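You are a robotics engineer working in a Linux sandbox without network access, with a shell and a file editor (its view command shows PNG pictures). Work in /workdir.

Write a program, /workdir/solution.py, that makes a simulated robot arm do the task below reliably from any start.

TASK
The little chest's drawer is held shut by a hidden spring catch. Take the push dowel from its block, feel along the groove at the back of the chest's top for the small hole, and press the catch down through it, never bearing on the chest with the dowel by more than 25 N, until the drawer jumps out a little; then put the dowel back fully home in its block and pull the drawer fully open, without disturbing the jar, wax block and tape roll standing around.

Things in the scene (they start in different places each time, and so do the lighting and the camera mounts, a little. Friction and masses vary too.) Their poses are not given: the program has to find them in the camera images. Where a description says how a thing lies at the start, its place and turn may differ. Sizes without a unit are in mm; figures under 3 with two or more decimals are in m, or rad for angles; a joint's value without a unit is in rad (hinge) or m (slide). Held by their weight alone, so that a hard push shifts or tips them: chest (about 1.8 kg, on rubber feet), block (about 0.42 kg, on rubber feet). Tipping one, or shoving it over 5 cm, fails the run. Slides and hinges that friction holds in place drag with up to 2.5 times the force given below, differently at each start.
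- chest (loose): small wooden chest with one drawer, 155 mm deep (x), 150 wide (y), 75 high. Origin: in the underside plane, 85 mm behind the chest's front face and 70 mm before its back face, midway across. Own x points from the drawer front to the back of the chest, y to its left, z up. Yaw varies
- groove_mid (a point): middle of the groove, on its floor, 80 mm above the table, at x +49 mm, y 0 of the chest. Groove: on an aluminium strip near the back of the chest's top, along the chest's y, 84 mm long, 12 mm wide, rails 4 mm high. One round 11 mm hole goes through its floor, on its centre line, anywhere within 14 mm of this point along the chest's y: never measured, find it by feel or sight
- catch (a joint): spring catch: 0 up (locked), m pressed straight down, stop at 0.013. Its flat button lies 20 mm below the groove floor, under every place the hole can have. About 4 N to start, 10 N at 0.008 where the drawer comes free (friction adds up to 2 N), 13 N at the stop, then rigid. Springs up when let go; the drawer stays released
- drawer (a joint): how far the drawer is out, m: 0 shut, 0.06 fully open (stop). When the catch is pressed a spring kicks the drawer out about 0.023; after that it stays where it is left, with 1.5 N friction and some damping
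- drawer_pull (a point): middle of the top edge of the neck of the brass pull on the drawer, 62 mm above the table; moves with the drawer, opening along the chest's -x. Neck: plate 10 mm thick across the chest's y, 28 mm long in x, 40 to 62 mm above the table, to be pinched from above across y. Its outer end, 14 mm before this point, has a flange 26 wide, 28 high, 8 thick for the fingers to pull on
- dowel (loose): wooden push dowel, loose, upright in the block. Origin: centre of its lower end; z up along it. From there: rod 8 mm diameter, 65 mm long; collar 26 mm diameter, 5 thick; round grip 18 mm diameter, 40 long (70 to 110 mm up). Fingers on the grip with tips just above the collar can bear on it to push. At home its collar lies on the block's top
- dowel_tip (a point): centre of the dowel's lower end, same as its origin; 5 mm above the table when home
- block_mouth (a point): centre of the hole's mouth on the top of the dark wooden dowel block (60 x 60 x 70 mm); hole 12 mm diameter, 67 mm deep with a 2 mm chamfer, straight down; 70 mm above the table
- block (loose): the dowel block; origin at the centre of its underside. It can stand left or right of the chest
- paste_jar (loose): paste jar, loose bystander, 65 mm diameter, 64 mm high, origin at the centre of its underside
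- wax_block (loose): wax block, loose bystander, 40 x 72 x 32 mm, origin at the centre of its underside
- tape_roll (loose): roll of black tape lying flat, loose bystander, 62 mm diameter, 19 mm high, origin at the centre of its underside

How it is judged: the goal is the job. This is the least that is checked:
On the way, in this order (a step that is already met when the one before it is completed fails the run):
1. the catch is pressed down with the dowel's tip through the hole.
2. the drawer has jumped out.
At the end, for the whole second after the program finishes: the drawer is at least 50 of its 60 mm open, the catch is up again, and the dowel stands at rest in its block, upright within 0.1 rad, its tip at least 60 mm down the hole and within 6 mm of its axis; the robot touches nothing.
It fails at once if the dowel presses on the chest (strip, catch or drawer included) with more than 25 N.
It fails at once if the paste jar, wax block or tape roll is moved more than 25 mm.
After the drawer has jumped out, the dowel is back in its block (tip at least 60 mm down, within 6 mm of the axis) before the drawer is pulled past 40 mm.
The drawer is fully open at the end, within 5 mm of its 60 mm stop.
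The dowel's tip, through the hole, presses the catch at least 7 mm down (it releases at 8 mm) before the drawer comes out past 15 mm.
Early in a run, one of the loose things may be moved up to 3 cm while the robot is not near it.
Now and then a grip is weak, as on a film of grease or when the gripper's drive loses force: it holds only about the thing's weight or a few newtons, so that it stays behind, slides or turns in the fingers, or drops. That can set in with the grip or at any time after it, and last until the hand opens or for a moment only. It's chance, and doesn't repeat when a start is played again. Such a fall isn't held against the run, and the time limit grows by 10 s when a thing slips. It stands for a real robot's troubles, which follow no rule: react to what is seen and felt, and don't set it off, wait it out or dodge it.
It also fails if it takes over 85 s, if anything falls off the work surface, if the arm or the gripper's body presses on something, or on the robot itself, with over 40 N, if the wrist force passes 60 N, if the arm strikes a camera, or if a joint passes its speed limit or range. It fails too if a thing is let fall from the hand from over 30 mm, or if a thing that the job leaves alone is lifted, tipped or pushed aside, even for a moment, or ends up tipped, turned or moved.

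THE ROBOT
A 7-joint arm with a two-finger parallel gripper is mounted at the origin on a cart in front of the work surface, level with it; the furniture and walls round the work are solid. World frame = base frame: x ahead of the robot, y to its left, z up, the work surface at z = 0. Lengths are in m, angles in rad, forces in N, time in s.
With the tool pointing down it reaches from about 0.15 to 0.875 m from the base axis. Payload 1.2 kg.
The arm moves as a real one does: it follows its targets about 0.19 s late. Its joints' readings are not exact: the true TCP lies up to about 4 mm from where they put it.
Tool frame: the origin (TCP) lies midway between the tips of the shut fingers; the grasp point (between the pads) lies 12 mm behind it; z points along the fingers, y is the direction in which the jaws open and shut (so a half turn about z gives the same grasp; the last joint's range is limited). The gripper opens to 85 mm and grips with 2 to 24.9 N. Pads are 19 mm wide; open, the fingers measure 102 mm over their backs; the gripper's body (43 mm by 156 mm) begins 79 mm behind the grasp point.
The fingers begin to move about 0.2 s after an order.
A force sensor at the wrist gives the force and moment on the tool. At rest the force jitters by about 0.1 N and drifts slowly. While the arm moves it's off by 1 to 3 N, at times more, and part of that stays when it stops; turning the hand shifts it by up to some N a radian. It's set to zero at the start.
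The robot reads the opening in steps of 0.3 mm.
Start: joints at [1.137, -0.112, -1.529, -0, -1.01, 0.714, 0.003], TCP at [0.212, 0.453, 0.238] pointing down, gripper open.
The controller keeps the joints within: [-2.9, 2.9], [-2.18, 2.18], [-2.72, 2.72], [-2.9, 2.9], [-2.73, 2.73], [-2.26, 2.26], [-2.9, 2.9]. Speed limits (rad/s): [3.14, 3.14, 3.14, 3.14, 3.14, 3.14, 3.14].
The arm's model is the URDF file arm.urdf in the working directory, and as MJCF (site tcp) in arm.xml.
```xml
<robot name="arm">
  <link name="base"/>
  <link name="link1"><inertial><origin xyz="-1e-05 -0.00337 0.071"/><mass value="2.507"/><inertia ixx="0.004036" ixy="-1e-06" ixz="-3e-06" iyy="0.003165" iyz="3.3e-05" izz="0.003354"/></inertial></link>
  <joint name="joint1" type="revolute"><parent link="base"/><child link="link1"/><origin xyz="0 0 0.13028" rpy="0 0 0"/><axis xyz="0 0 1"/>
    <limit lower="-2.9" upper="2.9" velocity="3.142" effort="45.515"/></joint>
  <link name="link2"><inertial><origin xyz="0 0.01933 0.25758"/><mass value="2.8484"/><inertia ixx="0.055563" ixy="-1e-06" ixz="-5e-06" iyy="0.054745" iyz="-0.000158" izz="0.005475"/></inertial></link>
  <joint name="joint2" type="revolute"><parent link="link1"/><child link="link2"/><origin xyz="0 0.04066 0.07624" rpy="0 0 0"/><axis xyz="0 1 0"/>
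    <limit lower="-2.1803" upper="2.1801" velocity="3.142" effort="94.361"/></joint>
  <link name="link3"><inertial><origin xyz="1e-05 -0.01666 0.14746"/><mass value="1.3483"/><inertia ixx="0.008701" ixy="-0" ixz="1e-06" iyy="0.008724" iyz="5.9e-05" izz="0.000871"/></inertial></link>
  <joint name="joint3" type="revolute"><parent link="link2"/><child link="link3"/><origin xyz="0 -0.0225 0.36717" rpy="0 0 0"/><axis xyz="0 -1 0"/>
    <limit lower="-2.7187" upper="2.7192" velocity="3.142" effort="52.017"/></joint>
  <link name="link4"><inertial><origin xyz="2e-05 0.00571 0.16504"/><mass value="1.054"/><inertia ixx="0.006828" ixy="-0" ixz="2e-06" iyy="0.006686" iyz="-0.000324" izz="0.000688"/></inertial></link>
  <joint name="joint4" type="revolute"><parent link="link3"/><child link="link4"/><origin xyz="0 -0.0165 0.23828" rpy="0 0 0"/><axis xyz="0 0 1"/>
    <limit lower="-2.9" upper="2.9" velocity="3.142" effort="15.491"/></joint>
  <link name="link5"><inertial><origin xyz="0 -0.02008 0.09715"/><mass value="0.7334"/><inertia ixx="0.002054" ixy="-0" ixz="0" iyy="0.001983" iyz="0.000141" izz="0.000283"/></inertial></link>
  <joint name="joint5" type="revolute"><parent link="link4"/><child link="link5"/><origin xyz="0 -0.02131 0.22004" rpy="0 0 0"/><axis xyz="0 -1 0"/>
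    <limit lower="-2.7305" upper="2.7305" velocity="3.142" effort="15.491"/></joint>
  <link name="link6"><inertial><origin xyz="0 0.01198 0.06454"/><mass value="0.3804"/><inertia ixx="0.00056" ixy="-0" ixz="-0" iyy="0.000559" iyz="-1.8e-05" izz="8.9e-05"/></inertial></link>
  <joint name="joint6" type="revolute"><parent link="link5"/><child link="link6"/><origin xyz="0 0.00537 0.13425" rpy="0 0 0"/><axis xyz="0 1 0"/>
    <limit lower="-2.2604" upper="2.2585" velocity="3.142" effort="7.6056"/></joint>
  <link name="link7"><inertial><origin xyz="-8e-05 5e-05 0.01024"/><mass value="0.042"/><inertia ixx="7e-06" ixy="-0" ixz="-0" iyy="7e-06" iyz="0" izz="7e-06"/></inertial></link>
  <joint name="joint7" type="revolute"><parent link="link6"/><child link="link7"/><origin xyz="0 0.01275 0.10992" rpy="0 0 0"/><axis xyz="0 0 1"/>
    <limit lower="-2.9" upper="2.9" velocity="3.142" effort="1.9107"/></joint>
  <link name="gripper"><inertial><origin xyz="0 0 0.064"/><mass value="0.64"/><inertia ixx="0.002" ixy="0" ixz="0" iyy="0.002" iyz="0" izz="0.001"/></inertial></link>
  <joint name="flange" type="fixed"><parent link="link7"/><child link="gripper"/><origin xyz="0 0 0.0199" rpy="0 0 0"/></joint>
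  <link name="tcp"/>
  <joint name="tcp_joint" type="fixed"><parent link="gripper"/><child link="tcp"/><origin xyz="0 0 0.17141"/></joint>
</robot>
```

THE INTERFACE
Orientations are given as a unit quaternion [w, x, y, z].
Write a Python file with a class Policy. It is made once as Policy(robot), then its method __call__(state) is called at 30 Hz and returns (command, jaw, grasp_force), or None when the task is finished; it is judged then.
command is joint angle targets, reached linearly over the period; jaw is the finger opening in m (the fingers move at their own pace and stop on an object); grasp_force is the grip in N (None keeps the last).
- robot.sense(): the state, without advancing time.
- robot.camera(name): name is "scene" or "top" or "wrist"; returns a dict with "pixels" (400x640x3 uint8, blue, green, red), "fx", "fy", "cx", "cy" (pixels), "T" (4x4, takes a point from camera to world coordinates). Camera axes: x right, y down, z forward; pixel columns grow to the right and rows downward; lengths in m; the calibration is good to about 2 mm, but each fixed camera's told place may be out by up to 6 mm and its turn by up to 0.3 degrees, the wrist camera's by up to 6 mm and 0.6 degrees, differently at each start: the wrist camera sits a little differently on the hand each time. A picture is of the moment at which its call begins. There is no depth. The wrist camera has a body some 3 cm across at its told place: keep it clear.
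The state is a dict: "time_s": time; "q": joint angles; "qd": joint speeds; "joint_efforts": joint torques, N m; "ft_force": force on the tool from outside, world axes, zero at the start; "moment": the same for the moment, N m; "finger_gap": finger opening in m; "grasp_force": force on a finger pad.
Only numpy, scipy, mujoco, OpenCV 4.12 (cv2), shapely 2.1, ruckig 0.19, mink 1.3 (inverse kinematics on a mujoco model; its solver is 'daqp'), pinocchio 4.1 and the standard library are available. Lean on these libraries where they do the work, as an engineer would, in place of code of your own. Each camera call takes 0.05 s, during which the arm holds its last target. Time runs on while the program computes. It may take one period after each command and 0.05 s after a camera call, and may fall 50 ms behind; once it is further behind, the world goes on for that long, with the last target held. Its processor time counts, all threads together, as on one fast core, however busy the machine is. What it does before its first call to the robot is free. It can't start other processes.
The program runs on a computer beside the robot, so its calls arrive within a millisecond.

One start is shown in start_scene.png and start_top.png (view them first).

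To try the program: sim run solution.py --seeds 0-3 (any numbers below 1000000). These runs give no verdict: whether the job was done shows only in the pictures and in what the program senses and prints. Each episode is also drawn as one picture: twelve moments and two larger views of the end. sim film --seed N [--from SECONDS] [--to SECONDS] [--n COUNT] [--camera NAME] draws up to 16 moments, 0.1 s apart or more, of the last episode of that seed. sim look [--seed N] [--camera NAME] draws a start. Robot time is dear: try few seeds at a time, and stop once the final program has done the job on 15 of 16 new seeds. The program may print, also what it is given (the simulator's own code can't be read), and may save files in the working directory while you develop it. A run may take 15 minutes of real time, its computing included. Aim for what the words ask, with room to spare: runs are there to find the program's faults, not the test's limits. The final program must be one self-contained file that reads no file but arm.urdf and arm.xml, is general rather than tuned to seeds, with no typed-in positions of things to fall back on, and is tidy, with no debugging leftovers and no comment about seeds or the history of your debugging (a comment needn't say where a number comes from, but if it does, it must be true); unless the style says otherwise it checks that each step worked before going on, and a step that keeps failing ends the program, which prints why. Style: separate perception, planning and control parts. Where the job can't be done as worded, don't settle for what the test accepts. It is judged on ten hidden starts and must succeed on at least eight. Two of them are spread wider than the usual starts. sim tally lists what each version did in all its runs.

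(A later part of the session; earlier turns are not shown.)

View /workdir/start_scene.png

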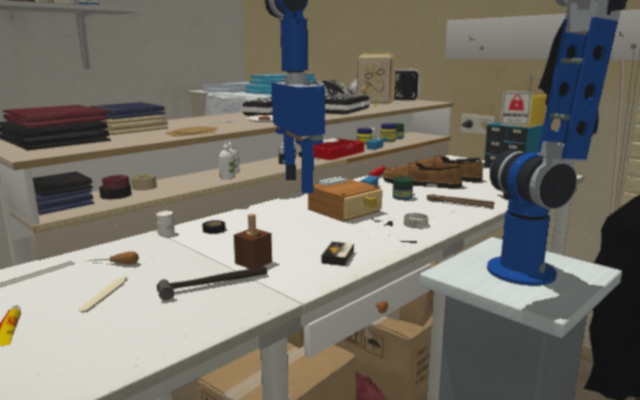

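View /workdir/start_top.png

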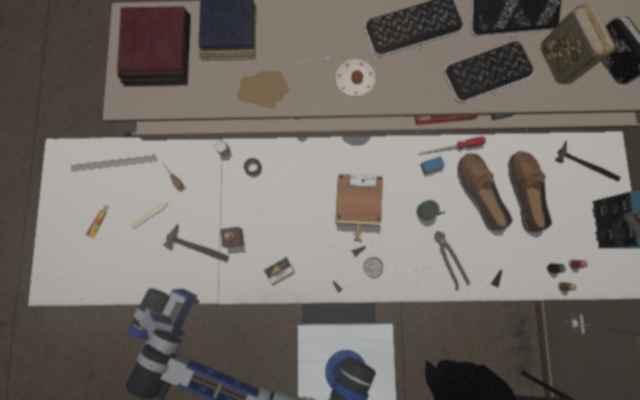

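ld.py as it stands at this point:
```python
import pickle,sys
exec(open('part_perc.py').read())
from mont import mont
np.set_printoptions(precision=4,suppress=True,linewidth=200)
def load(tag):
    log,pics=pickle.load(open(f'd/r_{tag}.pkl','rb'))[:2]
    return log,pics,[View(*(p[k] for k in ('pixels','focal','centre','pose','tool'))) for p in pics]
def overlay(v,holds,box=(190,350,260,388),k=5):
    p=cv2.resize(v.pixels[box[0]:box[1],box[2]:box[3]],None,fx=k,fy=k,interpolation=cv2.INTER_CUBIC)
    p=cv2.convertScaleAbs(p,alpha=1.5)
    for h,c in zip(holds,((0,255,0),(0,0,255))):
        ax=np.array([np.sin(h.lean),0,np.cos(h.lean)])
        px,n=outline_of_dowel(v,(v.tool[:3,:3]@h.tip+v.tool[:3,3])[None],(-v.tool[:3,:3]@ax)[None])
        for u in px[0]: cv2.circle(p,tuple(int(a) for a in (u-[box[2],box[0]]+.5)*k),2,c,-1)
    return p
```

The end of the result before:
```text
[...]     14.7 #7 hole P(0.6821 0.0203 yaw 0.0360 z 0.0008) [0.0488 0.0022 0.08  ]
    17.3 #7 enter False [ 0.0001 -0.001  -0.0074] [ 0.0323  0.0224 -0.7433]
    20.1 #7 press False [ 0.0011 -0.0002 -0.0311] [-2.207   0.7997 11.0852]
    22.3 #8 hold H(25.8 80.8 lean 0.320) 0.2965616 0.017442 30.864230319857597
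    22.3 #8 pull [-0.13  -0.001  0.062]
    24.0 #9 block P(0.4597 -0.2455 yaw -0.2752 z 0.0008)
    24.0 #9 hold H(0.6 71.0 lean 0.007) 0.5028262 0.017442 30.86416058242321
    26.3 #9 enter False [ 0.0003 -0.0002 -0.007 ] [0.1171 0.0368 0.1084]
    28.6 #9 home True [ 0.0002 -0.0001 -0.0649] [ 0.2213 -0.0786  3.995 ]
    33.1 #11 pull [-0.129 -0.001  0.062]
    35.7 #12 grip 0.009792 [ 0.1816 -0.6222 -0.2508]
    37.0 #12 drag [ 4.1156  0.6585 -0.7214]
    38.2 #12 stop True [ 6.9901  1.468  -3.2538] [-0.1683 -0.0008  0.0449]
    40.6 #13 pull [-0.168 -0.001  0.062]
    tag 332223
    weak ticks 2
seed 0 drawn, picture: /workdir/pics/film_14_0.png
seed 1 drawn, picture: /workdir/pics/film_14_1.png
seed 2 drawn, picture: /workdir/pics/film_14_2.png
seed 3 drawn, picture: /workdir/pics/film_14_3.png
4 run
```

```bash
cd /workdir; python3 - <<'E'
from ld import *
out=[]
for tag in (330924,316972,332223):
    log,pics,V=load(tag)
    for i in (6,7,8,9,10): out.append(overlay(V[i],[SEATED,locate_in_hand(V[i],SEATED)[0]],(170,380,260,388),3))
mont(out,5)
log,pics,V=load(330924)
for l in log[::4]:
    t=l['time_s']
    if 11<t<22: print('%.2f'%t,l['goal'][:3]*1000,l['tool'][:3,3]*1000,l['ft_force'].round(1),'%.1f %.1f'%(l['finger_gap']*1e3,l['grasp_force']))
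E
```

View /workdir/m.png

View /workdir/pics/film_14_0.png

```text
11.07 [ 521.6974 -312.9749   76.5518] [ 521.8737 -312.9577   78.6513] [-1.1 -0.3 -0.4] 20.5 0.0
11.21 [ 521.6974 -312.9749   75.2185] [ 521.8173 -312.9281   77.3346] [-1.4 -0.  -0.5] 20.5 0.0
11.34 [ 521.6974 -312.9749   73.8851] [ 521.7909 -312.9104   76.0137] [-1.5 -0.3 -0.4] 20.5 0.0
11.47 [ 521.6974 -312.9749   72.5518] [ 521.7742 -312.9187   75.6479] [-1.3 -0.4  1.9] 20.5 1.2
11.61 [ 521.6974 -312.9749   75.6001] [ 521.7941 -312.9358   75.5126] [-1.8 -0.2  4.1] 20.5 2.1
11.74 [ 521.6974 -312.9749   75.6001] [ 521.7591 -312.9825   75.5339] [-1.3 -0.5  6.6] 19.0 3.6
11.88 [ 521.6974 -312.9749   75.6001] [ 521.4953 -313.2316   75.6293] [-2.2 -0.8  7.7] 17.4 35.4
12.06 [ 521.6974 -312.9749   76.864 ] [ 521.4944 -313.2306   75.6307] [-1.9 -0.7  7.7] 17.4 35.4
12.19 [ 521.6974 -312.9749   84.1973] [ 521.4806 -313.2216   75.6402] [-1.5 -1.   6.7] 17.4 35.3
12.32 [ 521.6974 -312.9749   98.6335] [ 520.0798 -312.0262   75.8609] [-1.4  0.4 -1.2] 17.4 34.5
12.46 [ 521.6974 -312.9749  118.1001] [ 519.6739 -311.9499   84.2937] [-0.9 -0.3 -1.6] 17.4 33.1
12.59 [ 521.6974 -312.9749  138.1001] [ 520.0359 -312.0148  103.3674] [-1.2  0.4 -1.2] 17.4 33.2
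12.72 [ 521.6974 -312.9749  157.5668] [ 521.0163 -312.4694  124.6893] [-1.  -0.8 -0.3] 17.4 33.2
12.86 [ 521.6974 -312.9749  172.0029] [ 521.2555 -312.479   144.6079] [-1.7 -0.5 -1.2] 17.4 33.2
12.99 [ 521.6974 -312.9749  179.3362] [ 521.6228 -312.7094  161.9594] [-1.1 -1.4 -0.8] 17.4 33.2
13.12 [ 521.6974 -312.9749  180.6001] [ 521.8258 -312.7702  173.5733] [-1.4 -0.3  0.1] 17.4 33.3
13.26 [ 523.2974 -311.5382  180.6001] [ 521.6899 -312.6743  178.5786] [-1.3 -0.3 -1. ] 17.4 33.2
13.39 [ 539.9891 -296.5503  180.6001] [ 521.7324 -312.6056  180.4552] [-1.5 -1.1 -1.2] 17.4 33.2
13.53 [ 577.9879 -262.43    180.6001] [ 528.6912 -306.3151  182.7728] [-3.4 -0.3 -1.5] 17.4 33.2
13.66 [ 632.7099 -213.2936  180.6001] [ 555.9962 -283.5351  182.8941] [-2.7 -1.4 -1. ] 17.4 33.2
13.79 [ 684.5024 -166.7876  180.6001] [ 601.3009 -245.222   183.4916] [-3.3 -4.4  1. ] 17.4 33.2
13.93 [ 716.9591 -137.6438  180.6001] [ 655.7226 -196.7145  183.764 ] [-1.9 -2.3 -0.6] 17.4 33.2
14.06 [ 728.422  -127.3509  180.6001] [ 697.909  -153.3113  183.1362] [-0.5  2.3 -0. ] 17.4 33.2
14.19 [ 728.8686 -126.9499  180.6001] [ 720.3407 -130.3592  182.0361] [-0.9  0.1 -1.2] 17.4 33.2
14.32 [ 728.8686 -126.9499  180.6001] [ 727.734  -123.3458  181.7373] [-1.1 -0.1 -1. ] 17.4 33.2
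14.46 [ 728.8686 -126.9499  180.6001] [ 728.9224 -124.62    181.6285] [-1.2 -0.9 -1. ] 17.4 33.2
14.59 [ 728.8686 -126.9499  180.6001] [ 729.0415 -125.7056  181.2973] [-1.2 -0.7 -1.1] 17.4 33.2
14.78 [ 728.6711 -126.8714  180.4198] [ 728.8563 -127.0786  180.8693] [-1.1 -0.7 -0.8] 17.4 33.2
14.91 [ 723.8563 -124.959   176.0255] [ 728.7033 -127.7604  180.8002] [-1.4 -0.9 -1.2] 17.4 33.2
15.04 [ 713.6211 -120.8935  166.6842] [ 727.5496 -128.1224  177.6829] [-1.6 -0.9 -0.7] 17.4 33.2
15.18 [ 706.6356 -118.1189  160.3087] [ 719.5146 -127.3316  170.384 ] [-1.3 -0.2 -0.6] 17.4 33.2
15.31 [ 705.8592 -117.8105  159.6001] [ 710.8354 -125.3209  163.3412] [-2.  -0.7 -1.7] 17.4 33.2
15.44 [ 705.8592 -117.8105  159.6001] [ 706.0224 -122.2775  159.9402] [-1.2 -0.8 -0.9] 17.4 33.2
15.57 [ 705.8592 -117.8105  159.6001] [ 706.3924 -120.2328  159.532 ] [-1.4 -1.3 -0.8] 17.4 33.2
15.71 [ 705.8592 -117.8105  159.6001] [ 706.9136 -118.3953  159.641 ] [-0.5 -0.6 -0.5] 17.4 33.2
15.84 [ 705.8592 -117.8105  159.6001] [ 706.7704 -116.6847  159.6884] [-1.  -0.4 -1.1] 17.4 33.2
15.97 [ 705.8592 -117.8105  159.1001] [ 706.6254 -115.2269  159.6736] [-1.2 -0.1 -1.1] 17.4 33.2
16.11 [ 705.8592 -117.8105  157.1001] [ 706.6375 -114.8063  159.5002] [-1.2 -0.5 -0.7] 17.4 33.2
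16.24 [ 705.8592 -117.8105  155.1001] [ 706.3063 -115.9188  158.1526] [-1.  -0.8 -0.9] 17.4 33.2
16.38 [ 705.8592 -117.8105  153.1001] [ 706.0261 -117.012   156.2166] [-1.8 -1.1 -0.8] 17.4 33.2
16.51 [ 705.8592 -117.8105  151.1001] [ 705.8553 -117.8721  154.2383] [-1.  -0.2 -0.8] 17.4 33.2
16.64 [ 705.8592 -117.8105  149.1001] [ 705.7488 -118.486   152.2661] [-1.2 -0.3 -0.8] 17.4 33.2
16.77 [ 705.8592 -117.8105  147.1001] [ 705.6956 -118.8107  150.2899] [-1.6 -0.4 -0.9] 17.4 33.2
16.91 [ 705.8592 -117.8105  145.1001] [ 705.6804 -118.9057  148.2986] [-0.8 -0.8 -1. ] 17.4 33.2
17.04 [ 705.8592 -117.8105  143.1001] [ 705.6828 -118.8943  146.3066] [-1.2 -1.1 -0.3] 17.4 33.2
17.18 [ 705.8592 -117.8105  141.1001] [ 705.6879 -118.8631  144.3072] [-1.3 -0.6 -0.6] 17.4 33.2
17.31 [ 705.8592 -117.8105  140.8074] [ 705.7056 -118.6134  142.3312] [-1.6 -0.8 -1.1] 17.4 33.2
17.44 [ 705.8592 -117.8105  137.4741] [ 705.8908 -118.2066  141.5308] [-1.3 -1.2 -1.4] 17.7 8.9
17.57 [ 705.8592 -117.8105  134.1408] [ 705.8659 -117.9025  139.2331] [-1.7 -0.4 -1.8] 17.4 24.0
17.71 [ 705.8592 -117.8105  130.8074] [ 705.9427 -117.8248  137.3888] [-2.  -0.8  2.1] 17.4 24.0
17.84 [ 705.8592 -117.8105  136.2969] [ 706.3447 -118.0211  137.2052] [-1.9 -0.5  6.3] 17.4 24.0
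17.98 [ 705.8592 -117.8105  134.9636] [ 706.0159 -117.8701  137.2416] [-1.7 -0.4  5.7] 17.4 24.0
18.11 [ 705.8592 -117.8105  133.6302] [ 705.8955 -117.793   137.244 ] [-1.3 -0.6  5.5] 17.4 24.0
18.24 [ 705.8592 -117.8105  132.2969] [ 705.9511 -117.8191  137.2547] [-1.7 -0.9  5.1] 17.4 24.0
18.38 [ 705.8592 -117.8105  130.9636] [ 706.3247 -118.052   137.2223] [-1.7 -0.6  6.5] 17.4 24.0
18.51 [ 705.8592 -117.8105  129.6302] [ 706.6166 -118.2131  137.1305] [-2.3 -0.6  7.9] 17.4 24.0
18.64 [ 705.8592 -117.8105  128.2969] [ 706.7503 -118.2978  136.5043] [-2.6 -0.4  8.3] 17.4 24.0
18.77 [ 705.8592 -117.8105  126.9636] [ 706.8387 -118.3306  135.6263] [-2.5 -0.5  9. ] 17.4 24.0
18.91 [ 705.8592 -117.8105  125.6302] [ 706.9375 -118.3816  134.7415] [-2.3 -0.7  9.3] 17.4 24.0
19.04 [ 705.8592 -117.8105  124.2969] [ 707.0371 -118.4318  133.8622] [-2.7 -0.8  9.9] 17.4 24.0
19.18 [ 705.8592 -117.8105  122.9636] [ 707.15   -118.4851  133.016 ] [-2.8 -0.3 10.4] 17.4 24.0
19.31 [ 705.8592 -117.8105  121.6302] [ 707.2407 -118.5294  132.1009] [-3.1 -0.4 10.6] 17.4 24.0
19.44 [ 705.8592 -117.8105  120.2969] [ 707.3377 -118.5723  131.1548] [-3.1 -0.3 11.2] 17.4 24.0
19.57 [ 705.8592 -117.8105  118.9636] [ 707.4355 -118.6193  130.2007] [-2.7 -0.3 12.1] 17.4 24.0
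19.71 [ 705.8592 -117.8105  117.6302] [ 707.3571 -118.5389  128.3972] [-2.5 -0.4  9. ] 17.4 24.0
19.84 [ 705.8592 -117.8105  116.2969] [ 707.2229 -118.3856  126.8291] [-2.7 -0.6  9.5] 17.4 24.0
19.98 [ 705.8592 -117.8105  114.9636] [ 707.3664 -118.4812  125.8003] [-2.7 -0.6 10.5] 17.4 24.0
20.11 [ 705.8592 -117.8105  113.6302] [ 707.495  -118.547   124.7899] [-2.4 -0.5 11.3] 17.4 24.0
20.24 [ 705.8592 -117.8105  112.2969] [ 707.6364 -118.6277  123.7949] [-3.1 -0.3 11.8] 17.4 24.0
20.38 [ 705.8592 -117.8105  110.9636] [ 708.0041 -118.8076  123.416 ] [-3.1 -0.4 14. ] 17.4 24.0
20.51 [ 705.8592 -117.8105  123.9009] [ 708.1631 -118.8935  123.3714] [-3.4 -0.3 14.7] 17.4 24.0
20.64 [ 705.8592 -117.8105  129.4648] [ 706.8588 -118.2526  126.3084] [-1.8 -1.1  9.7] 17.4 24.0
20.77 [ 705.8592 -117.8105  141.9735] [ 706.2183 -118.0062  130.9686] [-2.  -0.9  7. ] 17.4 24.0
20.91 [ 705.8592 -117.8105  157.8611] [ 705.7123 -117.7713  138.2492] [-1.  -1.1 -1.5] 17.4 24.0
21.04 [ 705.8592 -117.8105  171.8439] [ 704.2225 -117.5414  147.6618] [-2.  -0.9 -1.4] 17.4 24.0
21.18 [ 705.8592 -117.8105  179.2806] [ 705.4716 -117.7482  162.6652] [-0.9 -1.2 -0.5] 17.4 24.0
21.31 [ 705.8592 -117.8105  180.6001] [ 706.0367 -117.8454  173.8768] [-1.8 -0.2 -1.1] 17.4 24.0
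21.44 [ 704.2592 -117.47    180.6062] [ 705.9653 -117.8306  178.6391] [-1.4 -0.4 -0.5] 17.4 24.0
21.57 [ 687.5676 -113.9176  180.6695] [ 705.4868 -117.6557  179.1416] [-1.2 -0.  -1.2] 17.4 24.0
21.71 [ 650.253  -105.9761  180.811 ] [ 696.7174 -116.3217  178.8117] [-0.9 -1.1 -1.4] 17.4 24.0
21.84 [604.7822 -96.2988 180.9834] [ 670.9065 -112.7922  179.7049] [ 1.3 -0.1  0.2] 17.4 24.0
21.98 [572.3514 -89.3967 181.1064] [ 632.0756 -104.2155  181.8076] [-2.2 -0.9 -0.1] 17.4 24.0
```

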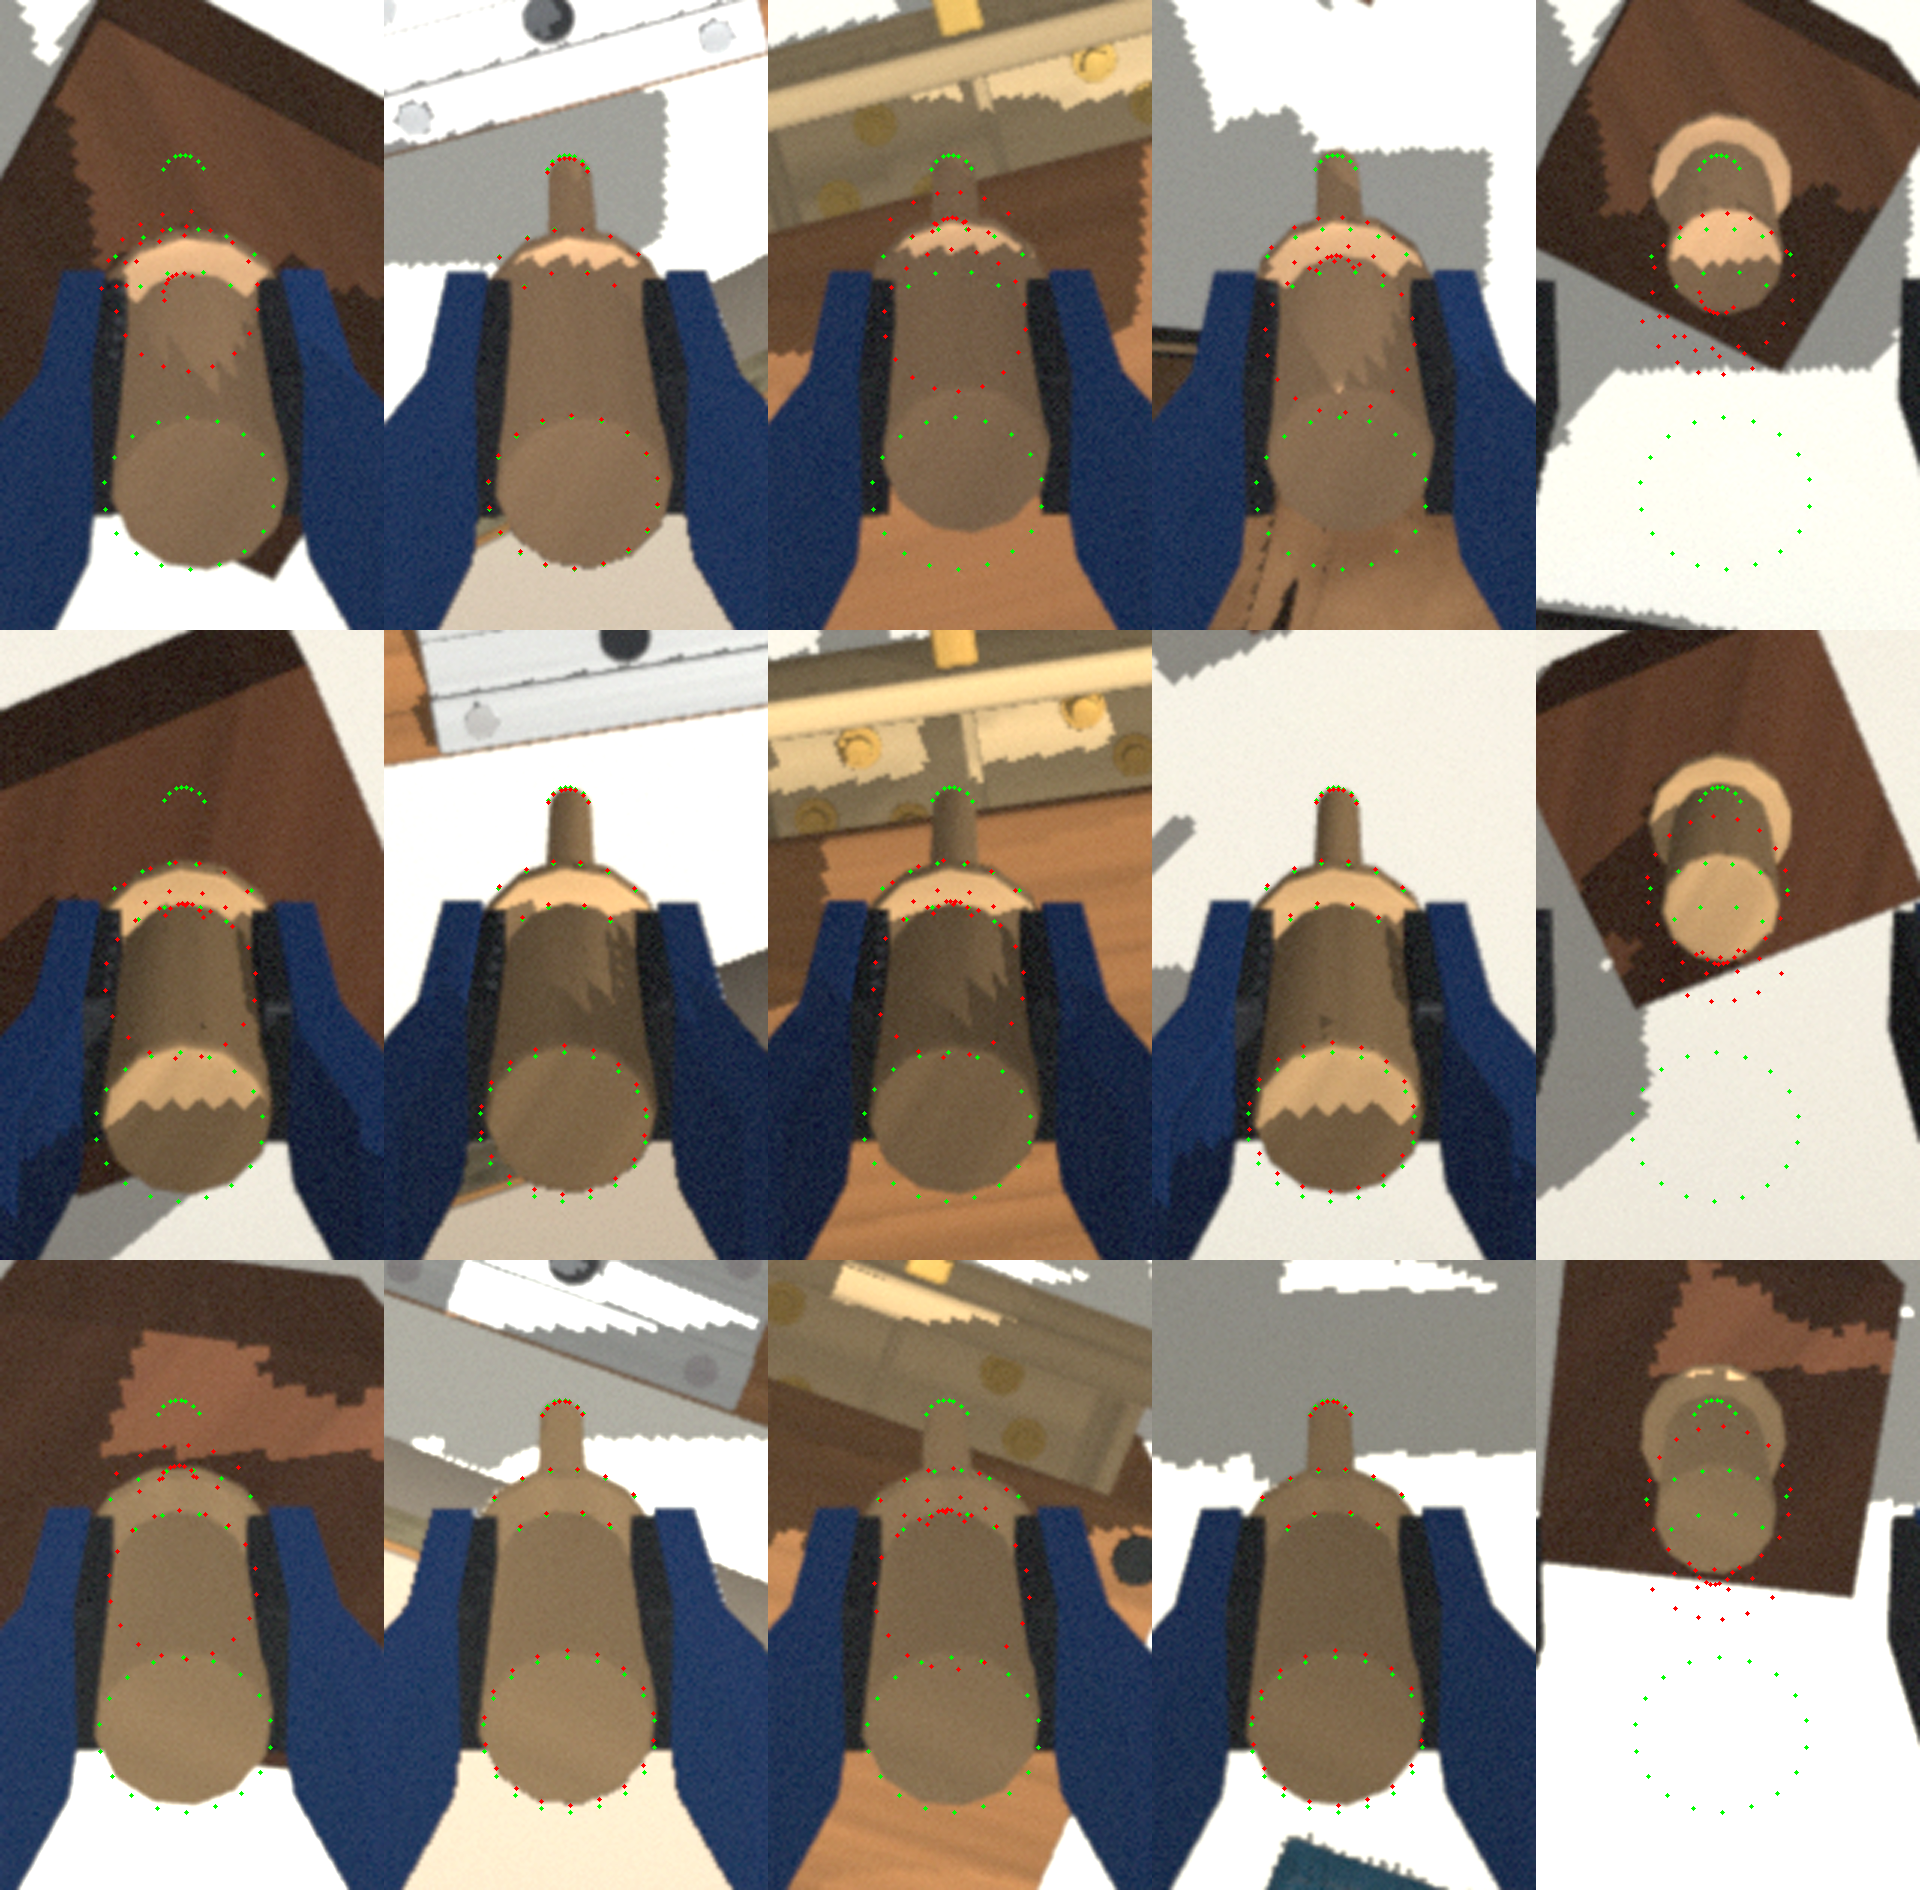

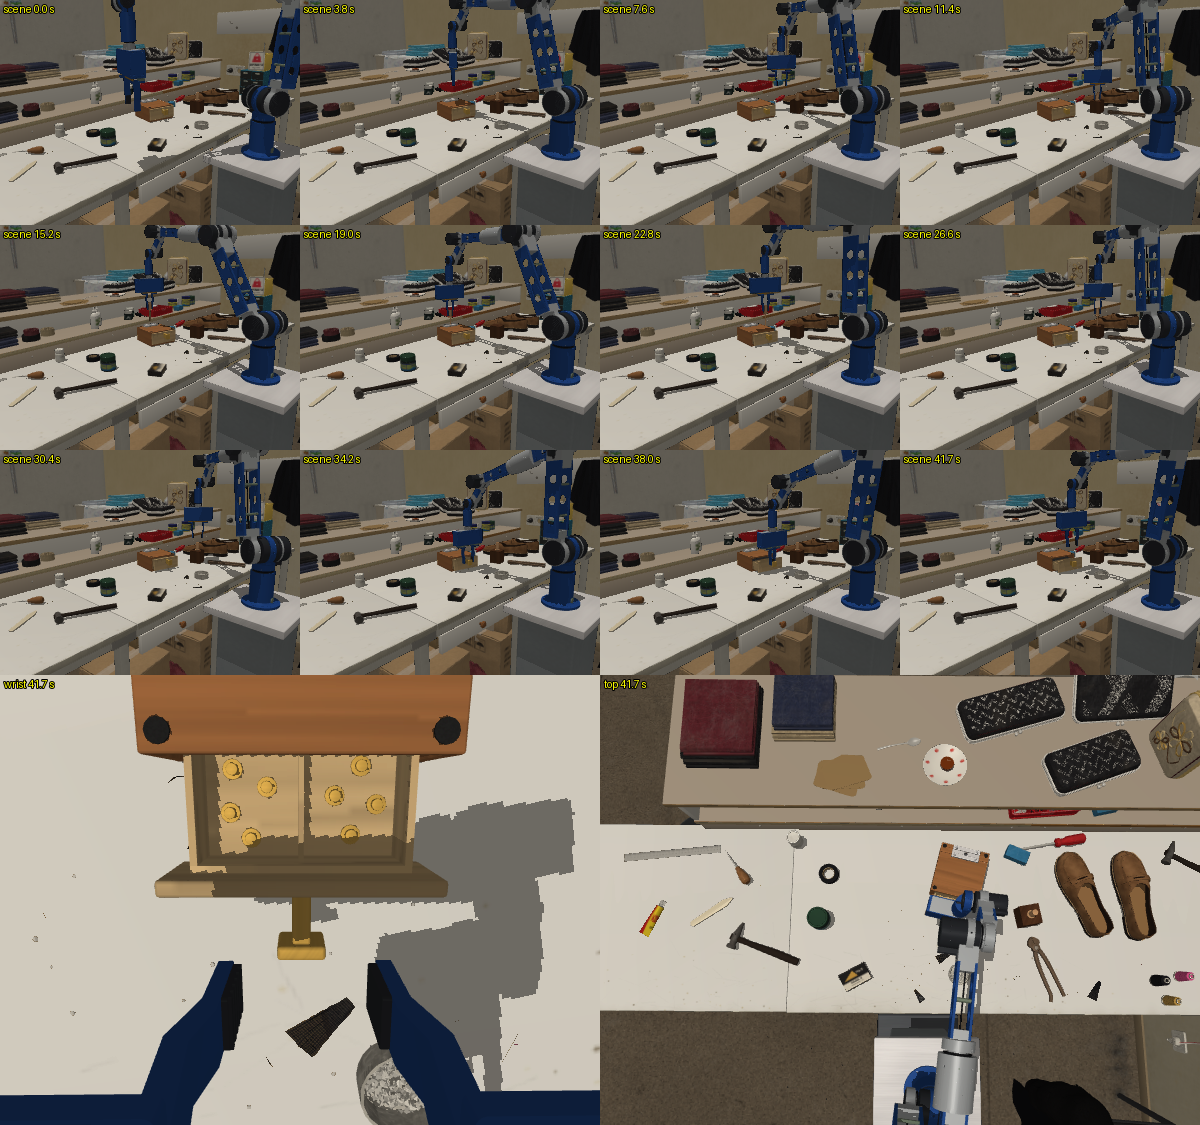

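```bash
cd /workdir; python3 - <<'E'
from ld import *
exec(open('part_ctrl.py').read())
import matplotlib
E
python3 - <<'E'
from ld import *
exec(open('part_ctrl.py').read())
log,pics,V=load(330924)
a=Arm(); a.update(log[0])
for k,l in enumerate(log):
    a.goal=l['goal']; q=a.command()[0]; t=l['time_s']
    if 13.9<t<17.3 and k%3==0: print('%.2f'%t,((q-log[0]['q']*0)*1000).round(1)[[0,3,6]],((l['q']-q)*1000).round(1),l['joint_efforts'][0].round(2))
    if 17.3<t<17.7: print(t,l['finger_gap'],l['grasp_force'])
E
```

```text
13.96 [ -180.6    -0.  -2797.9] [ -88.1 -141.1 -188.2    2.3   51.6   -2.5    2.4] 0.68
14.06 [ -171.     -0.  -2797.9] [ -45.5  -91.8 -124.5    4.2   36.1   -2.3   -6.4] -1.42
14.16 [ -170.4     0.  -2797.9] [-15.5 -44.  -59.6   4.2  18.4  -2.3  -6.9] -1.63
14.26 [ -170.4     0.  -2797.9] [ -0.6 -18.4 -24.2   4.    7.8  -2.1  -7.6] -0.83
14.36 [ -170.4     0.  -2797.9] [ 3.2 -7.8 -9.1  2.3  2.9 -1.8 -5.3] 0.05
14.46 [ -170.4     0.  -2797.9] [ 2.6 -3.7 -3.3  0.9  0.8 -1.  -3.5] -0.74
14.56 [ -170.4     0.  -2797.9] [ 1.7 -1.9 -1.2  0.6  0.2 -0.7 -2.3] -0.79
14.66 [ -170.4     0.  -2797.9] [ 0.8 -1.  -0.5  0.3  0.  -0.4 -1.5] -0.78
14.81 [ -170.2     0.  -2797.9] [-0.7  2.5  5.3  0.2 -2.6 -0.2 -0.8] -0.77
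14.91 [ -168.9    -0.  -2797.9] [ -2.7  20.8  40.3   0.1 -19.3  -0.1  -0.6] -0.58
15.01 [ -166.5     0.  -2797.9] [ -5.6  48.   90.1   0.  -40.1  -0.5  -0.4] 0.76
15.11 [ -164.3     0.  -2797.9] [ -8.4  58.3 107.4   0.  -49.9  -0.1  -0.3] 0.81
15.21 [ -163.3     0.  -2797.9] [ -9.9  45.4  82.4   0.  -38.5  -0.   -0.3] 0.7
15.31 [ -163.2     0.  -2797.9] [ -9.   25.2  43.4  -0.2 -20.5   1.2  -0.3] 0.73
15.41 [ -163.2     0.  -2797.9] [-6.7 12.5 19.5 -0.2 -9.6  5.  -0.2] 0.78
15.51 [ -163.2     0.  -2797.9] [-4.5  6.1  8.5 -0.2 -3.4  2.2 -0.1] 0.73
15.61 [ -163.2     0.  -2797.9] [-2.4  2.9  3.9 -0.2 -1.2 -0.7 -0.1] 0.71
15.71 [ -163.2     0.  -2797.9] [-0.4  1.3  1.8 -0.2 -0.3 -2.1 -0.1] 0.76
15.81 [ -163.2     0.  -2797.9] [ 1.3  0.5  0.9 -0.2 -0.1 -1.9 -0. ] 0.73
15.91 [ -163.2     0.  -2797.9] [ 2.9  0.2  0.4 -0.2 -0.1 -1.2 -0. ] 0.41
16.01 [ -163.2     0.  -2797.9] [ 4.3  0.3  2.7 -0.2 -2.4 -0.8 -0. ] -0.44
16.11 [ -163.2     0.  -2797.9] [ 4.4  0.4  5.7 -0.2 -4.9 -0.6 -0. ] -0.76
16.21 [ -163.2     0.  -2797.9] [ 3.2  0.5  7.1 -0.2 -6.4 -0.3 -0. ] -0.86
16.31 [ -163.2     0.  -2797.9] [ 2.   0.6  7.6 -0.2 -7.  -0.2 -0. ] -0.74
16.41 [ -163.2     0.  -2797.9] [ 0.9  0.6  7.7 -0.2 -7.1 -0.1 -0. ] -0.7
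16.51 [ -163.2     0.  -2797.9] [ 0.   0.6  7.7 -0.2 -7.2 -0.1 -0. ] -0.77
16.61 [ -163.2     0.  -2797.9] [-0.7  0.6  7.7 -0.2 -7.2 -0.1 -0. ] -0.76
16.71 [ -163.2     0.  -2797.9] [-1.1  0.5  7.7 -0.2 -7.2 -0.  -0. ] -0.65
16.81 [ -163.2     0.  -2797.9] [-1.5  0.5  7.6 -0.  -7.2 -0.  -0. ] -0.32
16.91 [ -163.2     0.  -2797.9] [-1.5  0.4  7.6 -0.  -7.2 -0.  -0. ] 0.1
17.01 [ -163.2     0.  -2797.9] [-1.5  0.4  7.5  0.  -7.2 -0.  -0. ] 0.53
17.11 [ -163.2     0.  -2797.9] [-1.5  0.4  7.5  0.  -7.1 -0.  -0. ] 0.75
17.21 [ -163.2     0.  -2797.9] [-1.4  0.3  7.5  0.  -7.1 -0.  -0. ] 0.76
17.3083 0.017442 33.24465316880378
17.3417 0.017442 33.243906544012134
17.375 0.017442 33.24543796989019
17.4083 0.017442 24.648465702775866
17.4417 0.017748 8.85532334446907
17.475 0.017748 6.533298119902611
17.5083 0.017748 6.066809222102165
17.5417 0.017442 24.00270313024521
17.575 0.017442 23.999877870082855
17.6083 0.017442 24.000070095062256
17.6417 0.017442 23.999730348587036
17.675 0.017442 24.00009512901306
Traceback (most recent call last):
  File "<stdin>", line 3, in <module>
ModuleNotFoundError: No module named 'matplotlib'
```

```bash
cd /workdir; cat part_perc.py part_ctrl.py - > probe3.py <<'E'
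import pickle
np.set_printoptions(precision=1,suppress=True,linewidth=250)
class Policy:
    def __init__(s,r): s.a=Arm(); s.g=s.run(); s.K=0; s.hist=[]; s.log=[]
    def __call__(s,st):
        s.a.update(st)
        if next(s.g,1)==1:
            pickle.dump(s.log,open('d/sysid.pkl','wb')); return None
        q,j,f=s.a.command(); s.hist.append(q.copy())
        if len(s.hist)>9:
            q[0]+=s.K*np.clip(np.mean(s.hist[-8:-5],0)-st['q'],-.01,.01)[0]
        s.log.append(dict(st,qc=q,ref=s.hist[-1]))
        return q,j,f
    def run(s):
        a=s.a
        yield from a.move([.68,-.1,.2],2.6); yield from a.wait(1)
        for K in (0,1,2.5):
            s.K=K
            for d in ([.02,.009,-.02],[-.02,-.003,.02],[0,.1,0],[0,-.106,0]):
                yield from a.shift(np.array(d),**(dict(speed=.1,acceleration=.5) if d[0] else {}))
                e=[]
                for k in range(54):
                    yield
                    if k%3==2: e.append((a.position-a.goal[:3])[1]*1e3)
                print(K,d,np.array(e),(a.position-a.goal[:3])*1e3)
E
sim run probe3.py --seeds 0
```

```text
seed 0: ran (33.43 s)
  peaks (forces smoothed over 0.04 s; joint_speed as a share of its limit): {'wrist_N': 3.29, 'joint_speed': 0.76}
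  printed:
    0 [0.02, 0.009, -0.02] [ 1.6  4.1  2.4  0.8 -0.6 -1.8 -2.  -1.2 -0.6 -0.1  0.2  0.3  0.4  0.4  0.4  0.4  0.4  0.4] [0.1 0.4 0.1]
    0 [-0.02, -0.003, 0.02] [ 1.2 -0.8 -2.7 -2.9 -1.7 -0.6  0.4  1.3  2.   2.2  2.1  2.1  2.1  2.1  2.1  2.1  2.1  2.1] [ 1.   2.1 -0. ]
    0 [0, 0.1, 0] [-0.4  0.4  0.  -0.1 -0.1 -0.1 -0.1 -0.1 -0.1 -0.1 -0.1 -0.1 -0.1 -0.1 -0.1 -0.1 -0.1 -0.1] [ 0.  -0.1 -0. ]
    0 [0, -0.106, 0] [ 0.9  0.5  0.6  0.9  0.9  0.9  0.8  0.7  0.7  0.7  0.7  0.6  0.5  0.3  0.2  0.1 -0.  -0. ] [-0. -0. -0.]
    1 [0.02, 0.009, -0.02] [ 3.3  3.2  0.3 -2.4 -4.5 -0.6  2.8  3.9  0.4 -2.9 -5.1  0.1  4.5  3.  -0.7 -4.3 -2.8  2. ] [0.3 2.  0.1]
    1 [-0.02, -0.003, 0.02] [ 3.4  2.5 -1.  -4.3 -3.2  1.7  5.   1.2 -2.3 -5.1 -0.4  4.   3.2 -0.3 -3.7 -3.1  1.5  5.1] [0.6 5.1 0.1]
    1 [0, 0.1, 0] [ 1.3  0.8  0.3 -0.1 -0.3 -0.3 -0.3 -0.3 -0.3 -0.4 -0.4 -0.3 -0.2 -0.   0.   0.   0.   0. ] [ 0.  0. -0.]
    1 [0, -0.106, 0] [-2.3  1.   3.3  4.5  1.6 -1.1 -3.5 -2.3  1.1  4.4  2.1 -1.2 -4.4 -2.   2.2  4.7  1.1 -2.4] [-0.4 -2.4 -0. ]
    2.5 [0.02, 0.009, -0.02] [ 14.7   5.6 -11.5  -7.9  11.6   8.2  -8.9 -11.2   8.5  11.1  -6.4 -13.2   6.2  13.   -4.2 -14.7   3.8  15.1] [ 1.8 15.1 -0. ]
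    2.5 [-0.02, -0.003, 0.02] [ -8.1  10.4   8.2  -8.2 -10.9   8.1  10.5  -6.4 -12.3   6.5  11.8  -4.9 -13.3   4.8  13.4  -2.9 -14.8   3. ] [0.3 3.  0. ]
    2.5 [0, 0.1, 0] [ 10.4   8.3  -7.5 -13.    6.2  11.1  -5.1 -13.3   4.9  13.   -3.1 -14.5   3.3  14.5  -1.4 -15.3   2.1  15. ] [-0.3 15.   0. ]
    2.5 [0, -0.106, 0] [ 14.7  -3.8 -13.8   4.7  14.5  -1.9 -14.9   2.5  15.   -0.6 -15.7   1.   15.2   1.  -15.5  -1.8  14.8   3.2] [0.5 3.2 0. ]
seed 0 drawn, picture: /workdir/pics/film_15_0.png
1 run
```

```bash
cd /workdir; python3 - <<'E'
import pickle,numpy as np
np.set_printoptions(precision=2,suppress=True,linewidth=250)
L=pickle.load(open('d/sysid.pkl','rb'))
for k,l in enumerate(L):
    if 3<l['time_s']<13.5 and k%3==0: print('%.2f'%l['time_s'],'%.1f %.1f'%(l['qc'][0]*1e3,l['q'][0]*1e3),'%.1f'%(l['qd'][0]*1e3),((l['q']-l['qc'])*1e3).round(1),l['joint_efforts'][[0,3]])
E
```

```text
3.10 -128.7 -139.8 47.0 [-11.1 -32.  -15.1  -0.2 -16.3   4.5 -10.3] [ 1.07 -0.34]
3.20 -127.2 -134.7 51.6 [ -7.5 -22.1 -11.3  -0.1 -11.   -0.   -7.1] [ 0.75 -0.4 ]
3.30 -127.1 -129.6 48.1 [-2.5 -9.6 -5.9 -0.1 -5.2 -1.9 -3.4] [ 0.7  -0.33]
3.40 -127.1 -125.0 43.3 [ 2.1 -3.2 -2.7 -0.1 -2.  -1.9 -1.4] [ 0.75 -0.28]
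3.50 -127.1 -121.6 0.6 [ 5.5 -1.1 -0.9  0.4 -0.8 -1.2 -0.6] [-0.91 -0.39]
3.60 -127.1 -123.7 -25.2 [ 3.4 -0.6 -0.1 -0.1 -0.3 -0.7 -0.2] [-0.72 -0.31]
3.70 -127.1 -125.9 -22.3 [ 1.2 -0.4  0.1 -0.  -0.1 -0.4 -0.1] [-0.73 -0.32]
3.80 -127.1 -127.9 -18.5 [-0.8 -0.3  0.1 -0.  -0.1 -0.3 -0. ] [-0.72 -0.34]
3.90 -127.1 -129.7 -18.2 [-2.6 -0.2  0.1 -0.  -0.  -0.2 -0. ] [-0.55 -0.42]
4.00 -127.1 -129.9 11.6 [-2.8 -0.1  0.1 -0.  -0.  -0.1  0. ] [ 0.3  -0.29]
4.10 -127.1 -128.8 12.6 [-1.7 -0.1  0.1 -0.  -0.  -0.1  0. ] [ 0.75 -0.38]
4.20 -127.1 -127.9 6.0 [-0.8 -0.   0.1 -0.1 -0.  -0.1  0. ] [ 0.76 -0.31]
4.30 -127.1 -127.3 4.4 [-0.1 -0.   0.1 -0.1 -0.  -0.   0. ] [ 0.75 -0.22]
4.40 -127.1 -126.8 3.8 [ 0.3 -0.   0.1 -0.1 -0.  -0.   0. ] [ 0.76 -0.31]
4.50 -127.1 -126.6 1.5 [ 0.5  0.   0.1 -0.1 -0.  -0.   0. ] [ 0.68 -0.28]
4.60 -127.1 -126.5 -2.1 [ 0.6  0.   0.1 -0.1 -0.  -0.   0. ] [ 0.75 -0.23]
4.70 -127.1 -126.5 2.3 [ 0.6  0.   0.1 -0.1 -0.  -0.   0. ] [ 0.74 -0.34]
4.80 -127.1 -126.5 1.4 [ 0.6 -0.   0.1 -0.1 -0.  -0.   0. ] [ 0.79 -0.23]
4.90 -127.1 -126.5 1.5 [ 0.6  0.   0.1 -0.1 -0.  -0.   0. ] [ 0.84 -0.31]
5.00 -127.1 -126.5 1.1 [ 0.6  0.   0.1 -0.1 -0.  -0.   0. ] [ 0.76 -0.22]
5.10 -127.1 -126.5 -1.6 [ 0.6  0.1  0.2 -0.1  0.  -0.   0. ] [ 0.83 -0.23]
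5.20 -127.7 -126.5 0.5 [ 1.2  4.4  2.6 -0.1  1.9 -0.   0.6] [ 0.73 -0.16]
5.30 -129.9 -126.5 2.5 [ 3.4 19.8 11.1 -0.1  8.8 -0.   2.8] [ 0.23 -0.2 ]
5.40 -132.8 -126.6 -2.0 [ 6.2 36.4 20.2 -0.  16.  -0.2  5.3] [-0.72 -0.23]
5.50 -134.8 -127.0 -7.5 [ 7.7 35.5 20.  -0.  15.6 -0.1  5.1] [-0.8 -0.1]
5.60 -135.1 -127.8 -15.1 [ 7.3 20.9 12.8  0.1  9.3  0.5  3.1] [-1.55 -0.22]
5.70 -135.1 -130.9 -36.8 [ 4.2  8.6  6.7 -0.1  4.2  5.1  1.4] [-0.74 -0.21]
5.80 -135.1 -134.2 -30.4 [ 0.9  3.   3.  -0.1  1.7  3.2  0.6] [-0.76 -0.19]
5.90 -135.1 -137.2 -31.1 [-2.1  1.2  1.1 -0.1  0.7  1.6  0.3] [-0.83 -0.15]
6.00 -135.1 -139.9 -16.1 [-4.8  0.6  0.3 -0.2  0.3  1.   0.1] [-0.01 -0.15]
6.10 -135.1 -138.8 17.3 [-3.7  0.4 -0.   0.   0.1  0.4  0.1] [ 0.82 -0.11]
6.20 -135.1 -137.0 17.5 [-1.8  0.2 -0.1  0.   0.1 -0.5  0.1] [ 0.76 -0.08]
6.30 -135.1 -135.3 18.3 [-0.2  0.1 -0.1 -0.   0.  -1.6  0.1] [ 0.74 -0.09]
6.40 -135.1 -133.9 11.3 [ 1.2  0.1 -0.1 -0.1  0.  -2.3  0. ] [ 0.73 -0.1 ]
6.50 -135.1 -132.7 12.0 [ 2.4  0.  -0.1 -0.1  0.  -2.3 -0. ] [ 0.79 -0.08]
6.60 -135.1 -131.8 5.4 [ 3.4  0.  -0.1 -0.   0.  -2.3 -0. ] [ 0.64 -0.17]
6.70 -135.1 -131.8 1.4 [ 3.4  0.  -0.1 -0.1  0.  -2.3 -0. ] [ 0.76 -0.19]
6.80 -135.1 -131.9 -0.2 [ 3.2  0.  -0.1 -0.1  0.  -2.3 -0. ] [ 0.72 -0.14]
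6.90 -135.1 -131.9 1.5 [ 3.2  0.  -0.1 -0.1  0.  -2.3 -0. ] [ 0.72 -0.07]
7.00 -135.1 -131.9 -2.0 [ 3.3  0.  -0.1 -0.1  0.  -2.3 -0. ] [ 0.77 -0.13]
7.10 -135.1 -131.9 -1.0 [ 3.3  0.  -0.1 -0.1  0.  -2.3 -0. ] [ 0.76 -0.15]
7.20 -135.1 -131.9 -0.3 [ 3.3  0.  -0.1 -0.1  0.  -2.3 -0. ] [ 0.66 -0.12]
7.30 -135.1 -131.9 2.3 [ 3.2  0.  -0.1 -0.1  0.  -2.3 -0. ] [ 0.69 -0.05]
7.40 -135.1 -131.9 1.0 [ 3.2  0.  -0.1 -0.1  0.  -2.3 -0. ] [ 0.74 -0.11]
7.50 -134.5 -131.9 -0.6 [ 2.6  0.2  0.2 -0.1 -0.1 -2.3 -0.7] [ 0.69 -0.12]
7.60 -124.6 -131.9 1.6 [ -7.3   3.    3.9  -0.1  -1.   -2.3 -10.6] [ 0.81 -0.05]
7.70 -97.8 -131.7 3.2 [-33.9   8.7  11.5  -0.1  -2.8  -3.3 -34.6] [ 0.88 -0.1 ]
7.80 -58.8 -125.7 135.6 [-67.   12.2  16.   -7.4  -5.   -1.8 -59.1] [4.89 0.76]
7.90 -20.8 -100.0 326.9 [-79.2  10.2  13.4  -1.8  -4.   -1.4 -68.4] [2.57 0.2 ]
8.00 3.3 -63.6 380.7 [-66.9   5.5   7.4   2.7  -2.5  -1.2 -61. ] [ 0.78 -0.14]
8.10 10.8 -25.5 383.9 [-36.3   2.    3.1   2.6  -1.5  -1.2 -35.1] [ 0.73 -0.1 ]
8.20 11.1 -0.2 141.7 [-11.2   0.5   1.1   3.6  -0.9  -0.7 -22.1] [-0.47 -0.78]
8.30 11.1 9.2 47.8 [-1.8  0.1  0.4  2.1 -0.5 -0.5 -7.7] [-0.27 -0.74]
8.40 11.1 11.2 1.6 [ 0.1  0.   0.1  0.8 -0.3 -0.3 -2.9] [ 0.54 -0.6 ]
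8.50 11.1 11.0 -3.1 [-0.1  0.   0.   0.3 -0.2 -0.2 -1.1] [-0.08 -0.54]
8.60 11.1 10.9 1.3 [-0.2  0.   0.   0.1 -0.1 -0.1 -0.4] [-0.34 -0.5 ]
8.70 11.1 10.9 1.0 [-0.2  0.   0.   0.1 -0.1 -0.1 -0.1] [-0.42 -0.52]
8.80 11.1 10.9 1.8 [-0.2  0.   0.   0.1 -0.  -0.1 -0. ] [-0.45 -0.51]
8.90 11.1 10.9 -0.6 [-0.2  0.   0.   0.  -0.  -0.  -0. ] [-0.42 -0.55]
9.00 11.1 10.9 1.3 [-0.2  0.   0.   0.  -0.  -0.  -0. ] [-0.39 -0.45]
9.10 11.1 10.9 -1.2 [-0.2  0.   0.   0.  -0.  -0.  -0. ] [-0.33 -0.5 ]
9.20 11.1 10.9 0.8 [-0.2  0.   0.   0.  -0.  -0.  -0. ] [-0.2  -0.51]
9.30 11.1 10.9 0.2 [-0.2  0.   0.   0.  -0.  -0.  -0. ] [-0.18 -0.5 ]
9.40 11.1 10.9 1.0 [-0.2  0.   0.   0.  -0.  -0.  -0. ] [-0.16 -0.49]
9.50 11.1 10.9 2.4 [-0.2  0.   0.   0.  -0.  -0.  -0. ] [-0.13 -0.49]
9.60 11.1 10.9 0.7 [-0.2  0.   0.   0.  -0.  -0.  -0. ] [ 0.02 -0.48]
9.70 11.1 10.9 -3.4 [-0.2  0.   0.   0.  -0.  -0.  -0. ] [-0.06 -0.51]
9.80 11.1 10.9 1.3 [-0.2  0.   0.   0.  -0.  -0.  -0. ] [ 0.02 -0.57]
9.90 11.1 10.9 0.5 [-0.2  0.   0.   0.  -0.  -0.  -0. ] [ 0.1  -0.48]
10.00 11.0 10.9 -1.0 [-0.1  0.   0.   0.  -0.  -0.   0.1] [ 0.08 -0.52]
10.10 5.5 10.9 0.6 [ 5.4  0.1  0.1  0.  -0.  -0.   5.6] [-0.08 -0.53]
10.20 -15.8 10.6 -17.3 [26.5 -0.2 -0.3  0.3  0.1 -0.  26.3] [-1.84 -0.52]
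10.30 -52.9 3.4 -134.7 [56.3 -3.2 -4.1  0.4  1.  -0.  53.8] [-2.67 -0.64]
10.40 -94.4 -17.3 -279.6 [ 77.2  -9.9 -12.9   0.4   3.1  -0.   72.5] [-2.74 -0.67]
10.50 -126.5 -50.7 -368.8 [ 75.8 -17.2 -22.4   0.1   5.3   0.6  72.2] [-1.4  -0.68]
10.60 -141.5 -88.2 -374.7 [ 53.4 -17.4 -22.2  -0.4   5.3   0.6  52.2] [-0.72 -0.56]
10.70 -143.8 -123.9 -250.8 [ 19.9 -12.1 -15.1  -3.4   3.4   0.1  27.2] [ 3.62 -0.25]
10.80 -143.8 -139.8 -89.5 [ 4.  -6.8 -8.2 -4.9  1.8  0.1 17.2] [0.41 0.22]
10.90 -143.8 -143.8 -12.7 [ 0.  -3.6 -4.1  1.6  0.8  0.1  6.9] [-0.7  -0.07]
11.00 -143.8 -144.2 7.0 [-0.4 -1.8 -2.   1.5  0.4  0.1  3.2] [-0.12 -0.21]
11.10 -143.8 -143.5 6.2 [ 0.2 -0.8 -0.9  1.5  0.2  0.1  1.6] [ 0.55 -0.54]
11.20 -143.8 -143.1 3.6 [ 0.7 -0.3 -0.4  1.1  0.1  0.1  0.9] [ 0.65 -0.5 ]
11.30 -143.8 -142.9 2.0 [ 0.9 -0.1 -0.2  0.7  0.1  0.1  0.5] [ 0.46 -0.55]
11.40 -143.8 -142.9 0.2 [ 0.9  0.  -0.1  0.4  0.   0.1  0.3] [ 0.26 -0.5 ]
11.50 -143.8 -142.9 -1.6 [ 0.9  0.  -0.   0.3  0.   0.1  0.2] [ 0.04 -0.51]
11.60 -143.8 -142.9 0.9 [0.9 0.1 0.  0.2 0.  0.1 0.1] [-0.22 -0.56]
11.70 -143.8 -142.9 0.1 [0.9 0.1 0.  0.1 0.  0.1 0.1] [-0.45 -0.52]
11.80 -143.8 -142.9 -2.9 [0.9 0.1 0.  0.1 0.  0.1 0.1] [-0.74 -0.47]
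11.90 -143.8 -142.9 0.1 [0.9 0.1 0.  0.  0.  0.1 0. ] [-0.79 -0.48]
12.00 -143.8 -143.0 -2.3 [0.8 0.1 0.  0.  0.  0.1 0. ] [-0.8  -0.41]
12.10 -143.8 -143.3 -2.7 [0.5 0.1 0.  0.  0.  0.1 0. ] [-0.79 -0.51]
12.20 -143.8 -143.5 -4.1 [0.3 0.1 0.  0.  0.  0.1 0. ] [-0.81 -0.56]
12.30 -143.8 -143.7 -2.4 [0.1 0.1 0.  0.  0.  0.1 0. ] [-0.8  -0.57]
12.40 -143.8 -143.8 -2.9 [-0.   0.1  0.   0.   0.   0.1  0. ] [-0.82 -0.54]
12.50 -143.8 -143.8 1.7 [-0.1  0.1  0.   0.   0.   0.1  0. ] [-0.76 -0.45]
12.60 -143.1 -143.9 -1.7 [-0.7 -1.6 -0.7 -0.1 -0.9  0.1 -0.6] [-0.75 -0.51]
12.70 -139.5 -143.8 1.5 [ -4.3 -12.1  -5.4  -0.1  -6.9   0.2  -4.2] [-0.19 -0.5 ]
12.80 -132.9 -143.8 2.1 [-10.9 -26.7 -12.   -0.1 -15.1   2.2  -9.5] [ 0.75 -0.51]
12.90 -125.9 -142.3 44.8 [-16.4 -31.9 -15.1  -0.8 -16.9   3.7 -10.5] [ 2.06 -0.26]
13.00 -125.1 -135.7 68.7 [-10.6 -22.1 -11.3  -0.5 -11.4  -2.2  -7.3] [ 0.77 -0.16]
13.10 -127.2 -128.8 66.7 [-1.6 -9.6 -6.  -0.5 -5.5 -2.1 -3.5] [ 0.76 -0.2 ]
13.20 -132.0 -122.3 62.9 [ 9.6 -3.2 -2.7 -0.5 -2.2 -1.7 -1.4] [ 0.78 -0.01]
13.30 -131.3 -122.9 -43.4 [ 8.5 -1.1 -0.9  0.4 -0.9 -1.  -3.2] [-0.72 -0.43]
13.40 -127.3 -126.9 -38.6 [ 0.4 -0.5 -0.1  0.4 -0.4 -0.6 -2.1] [-0.74 -0.54]
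```

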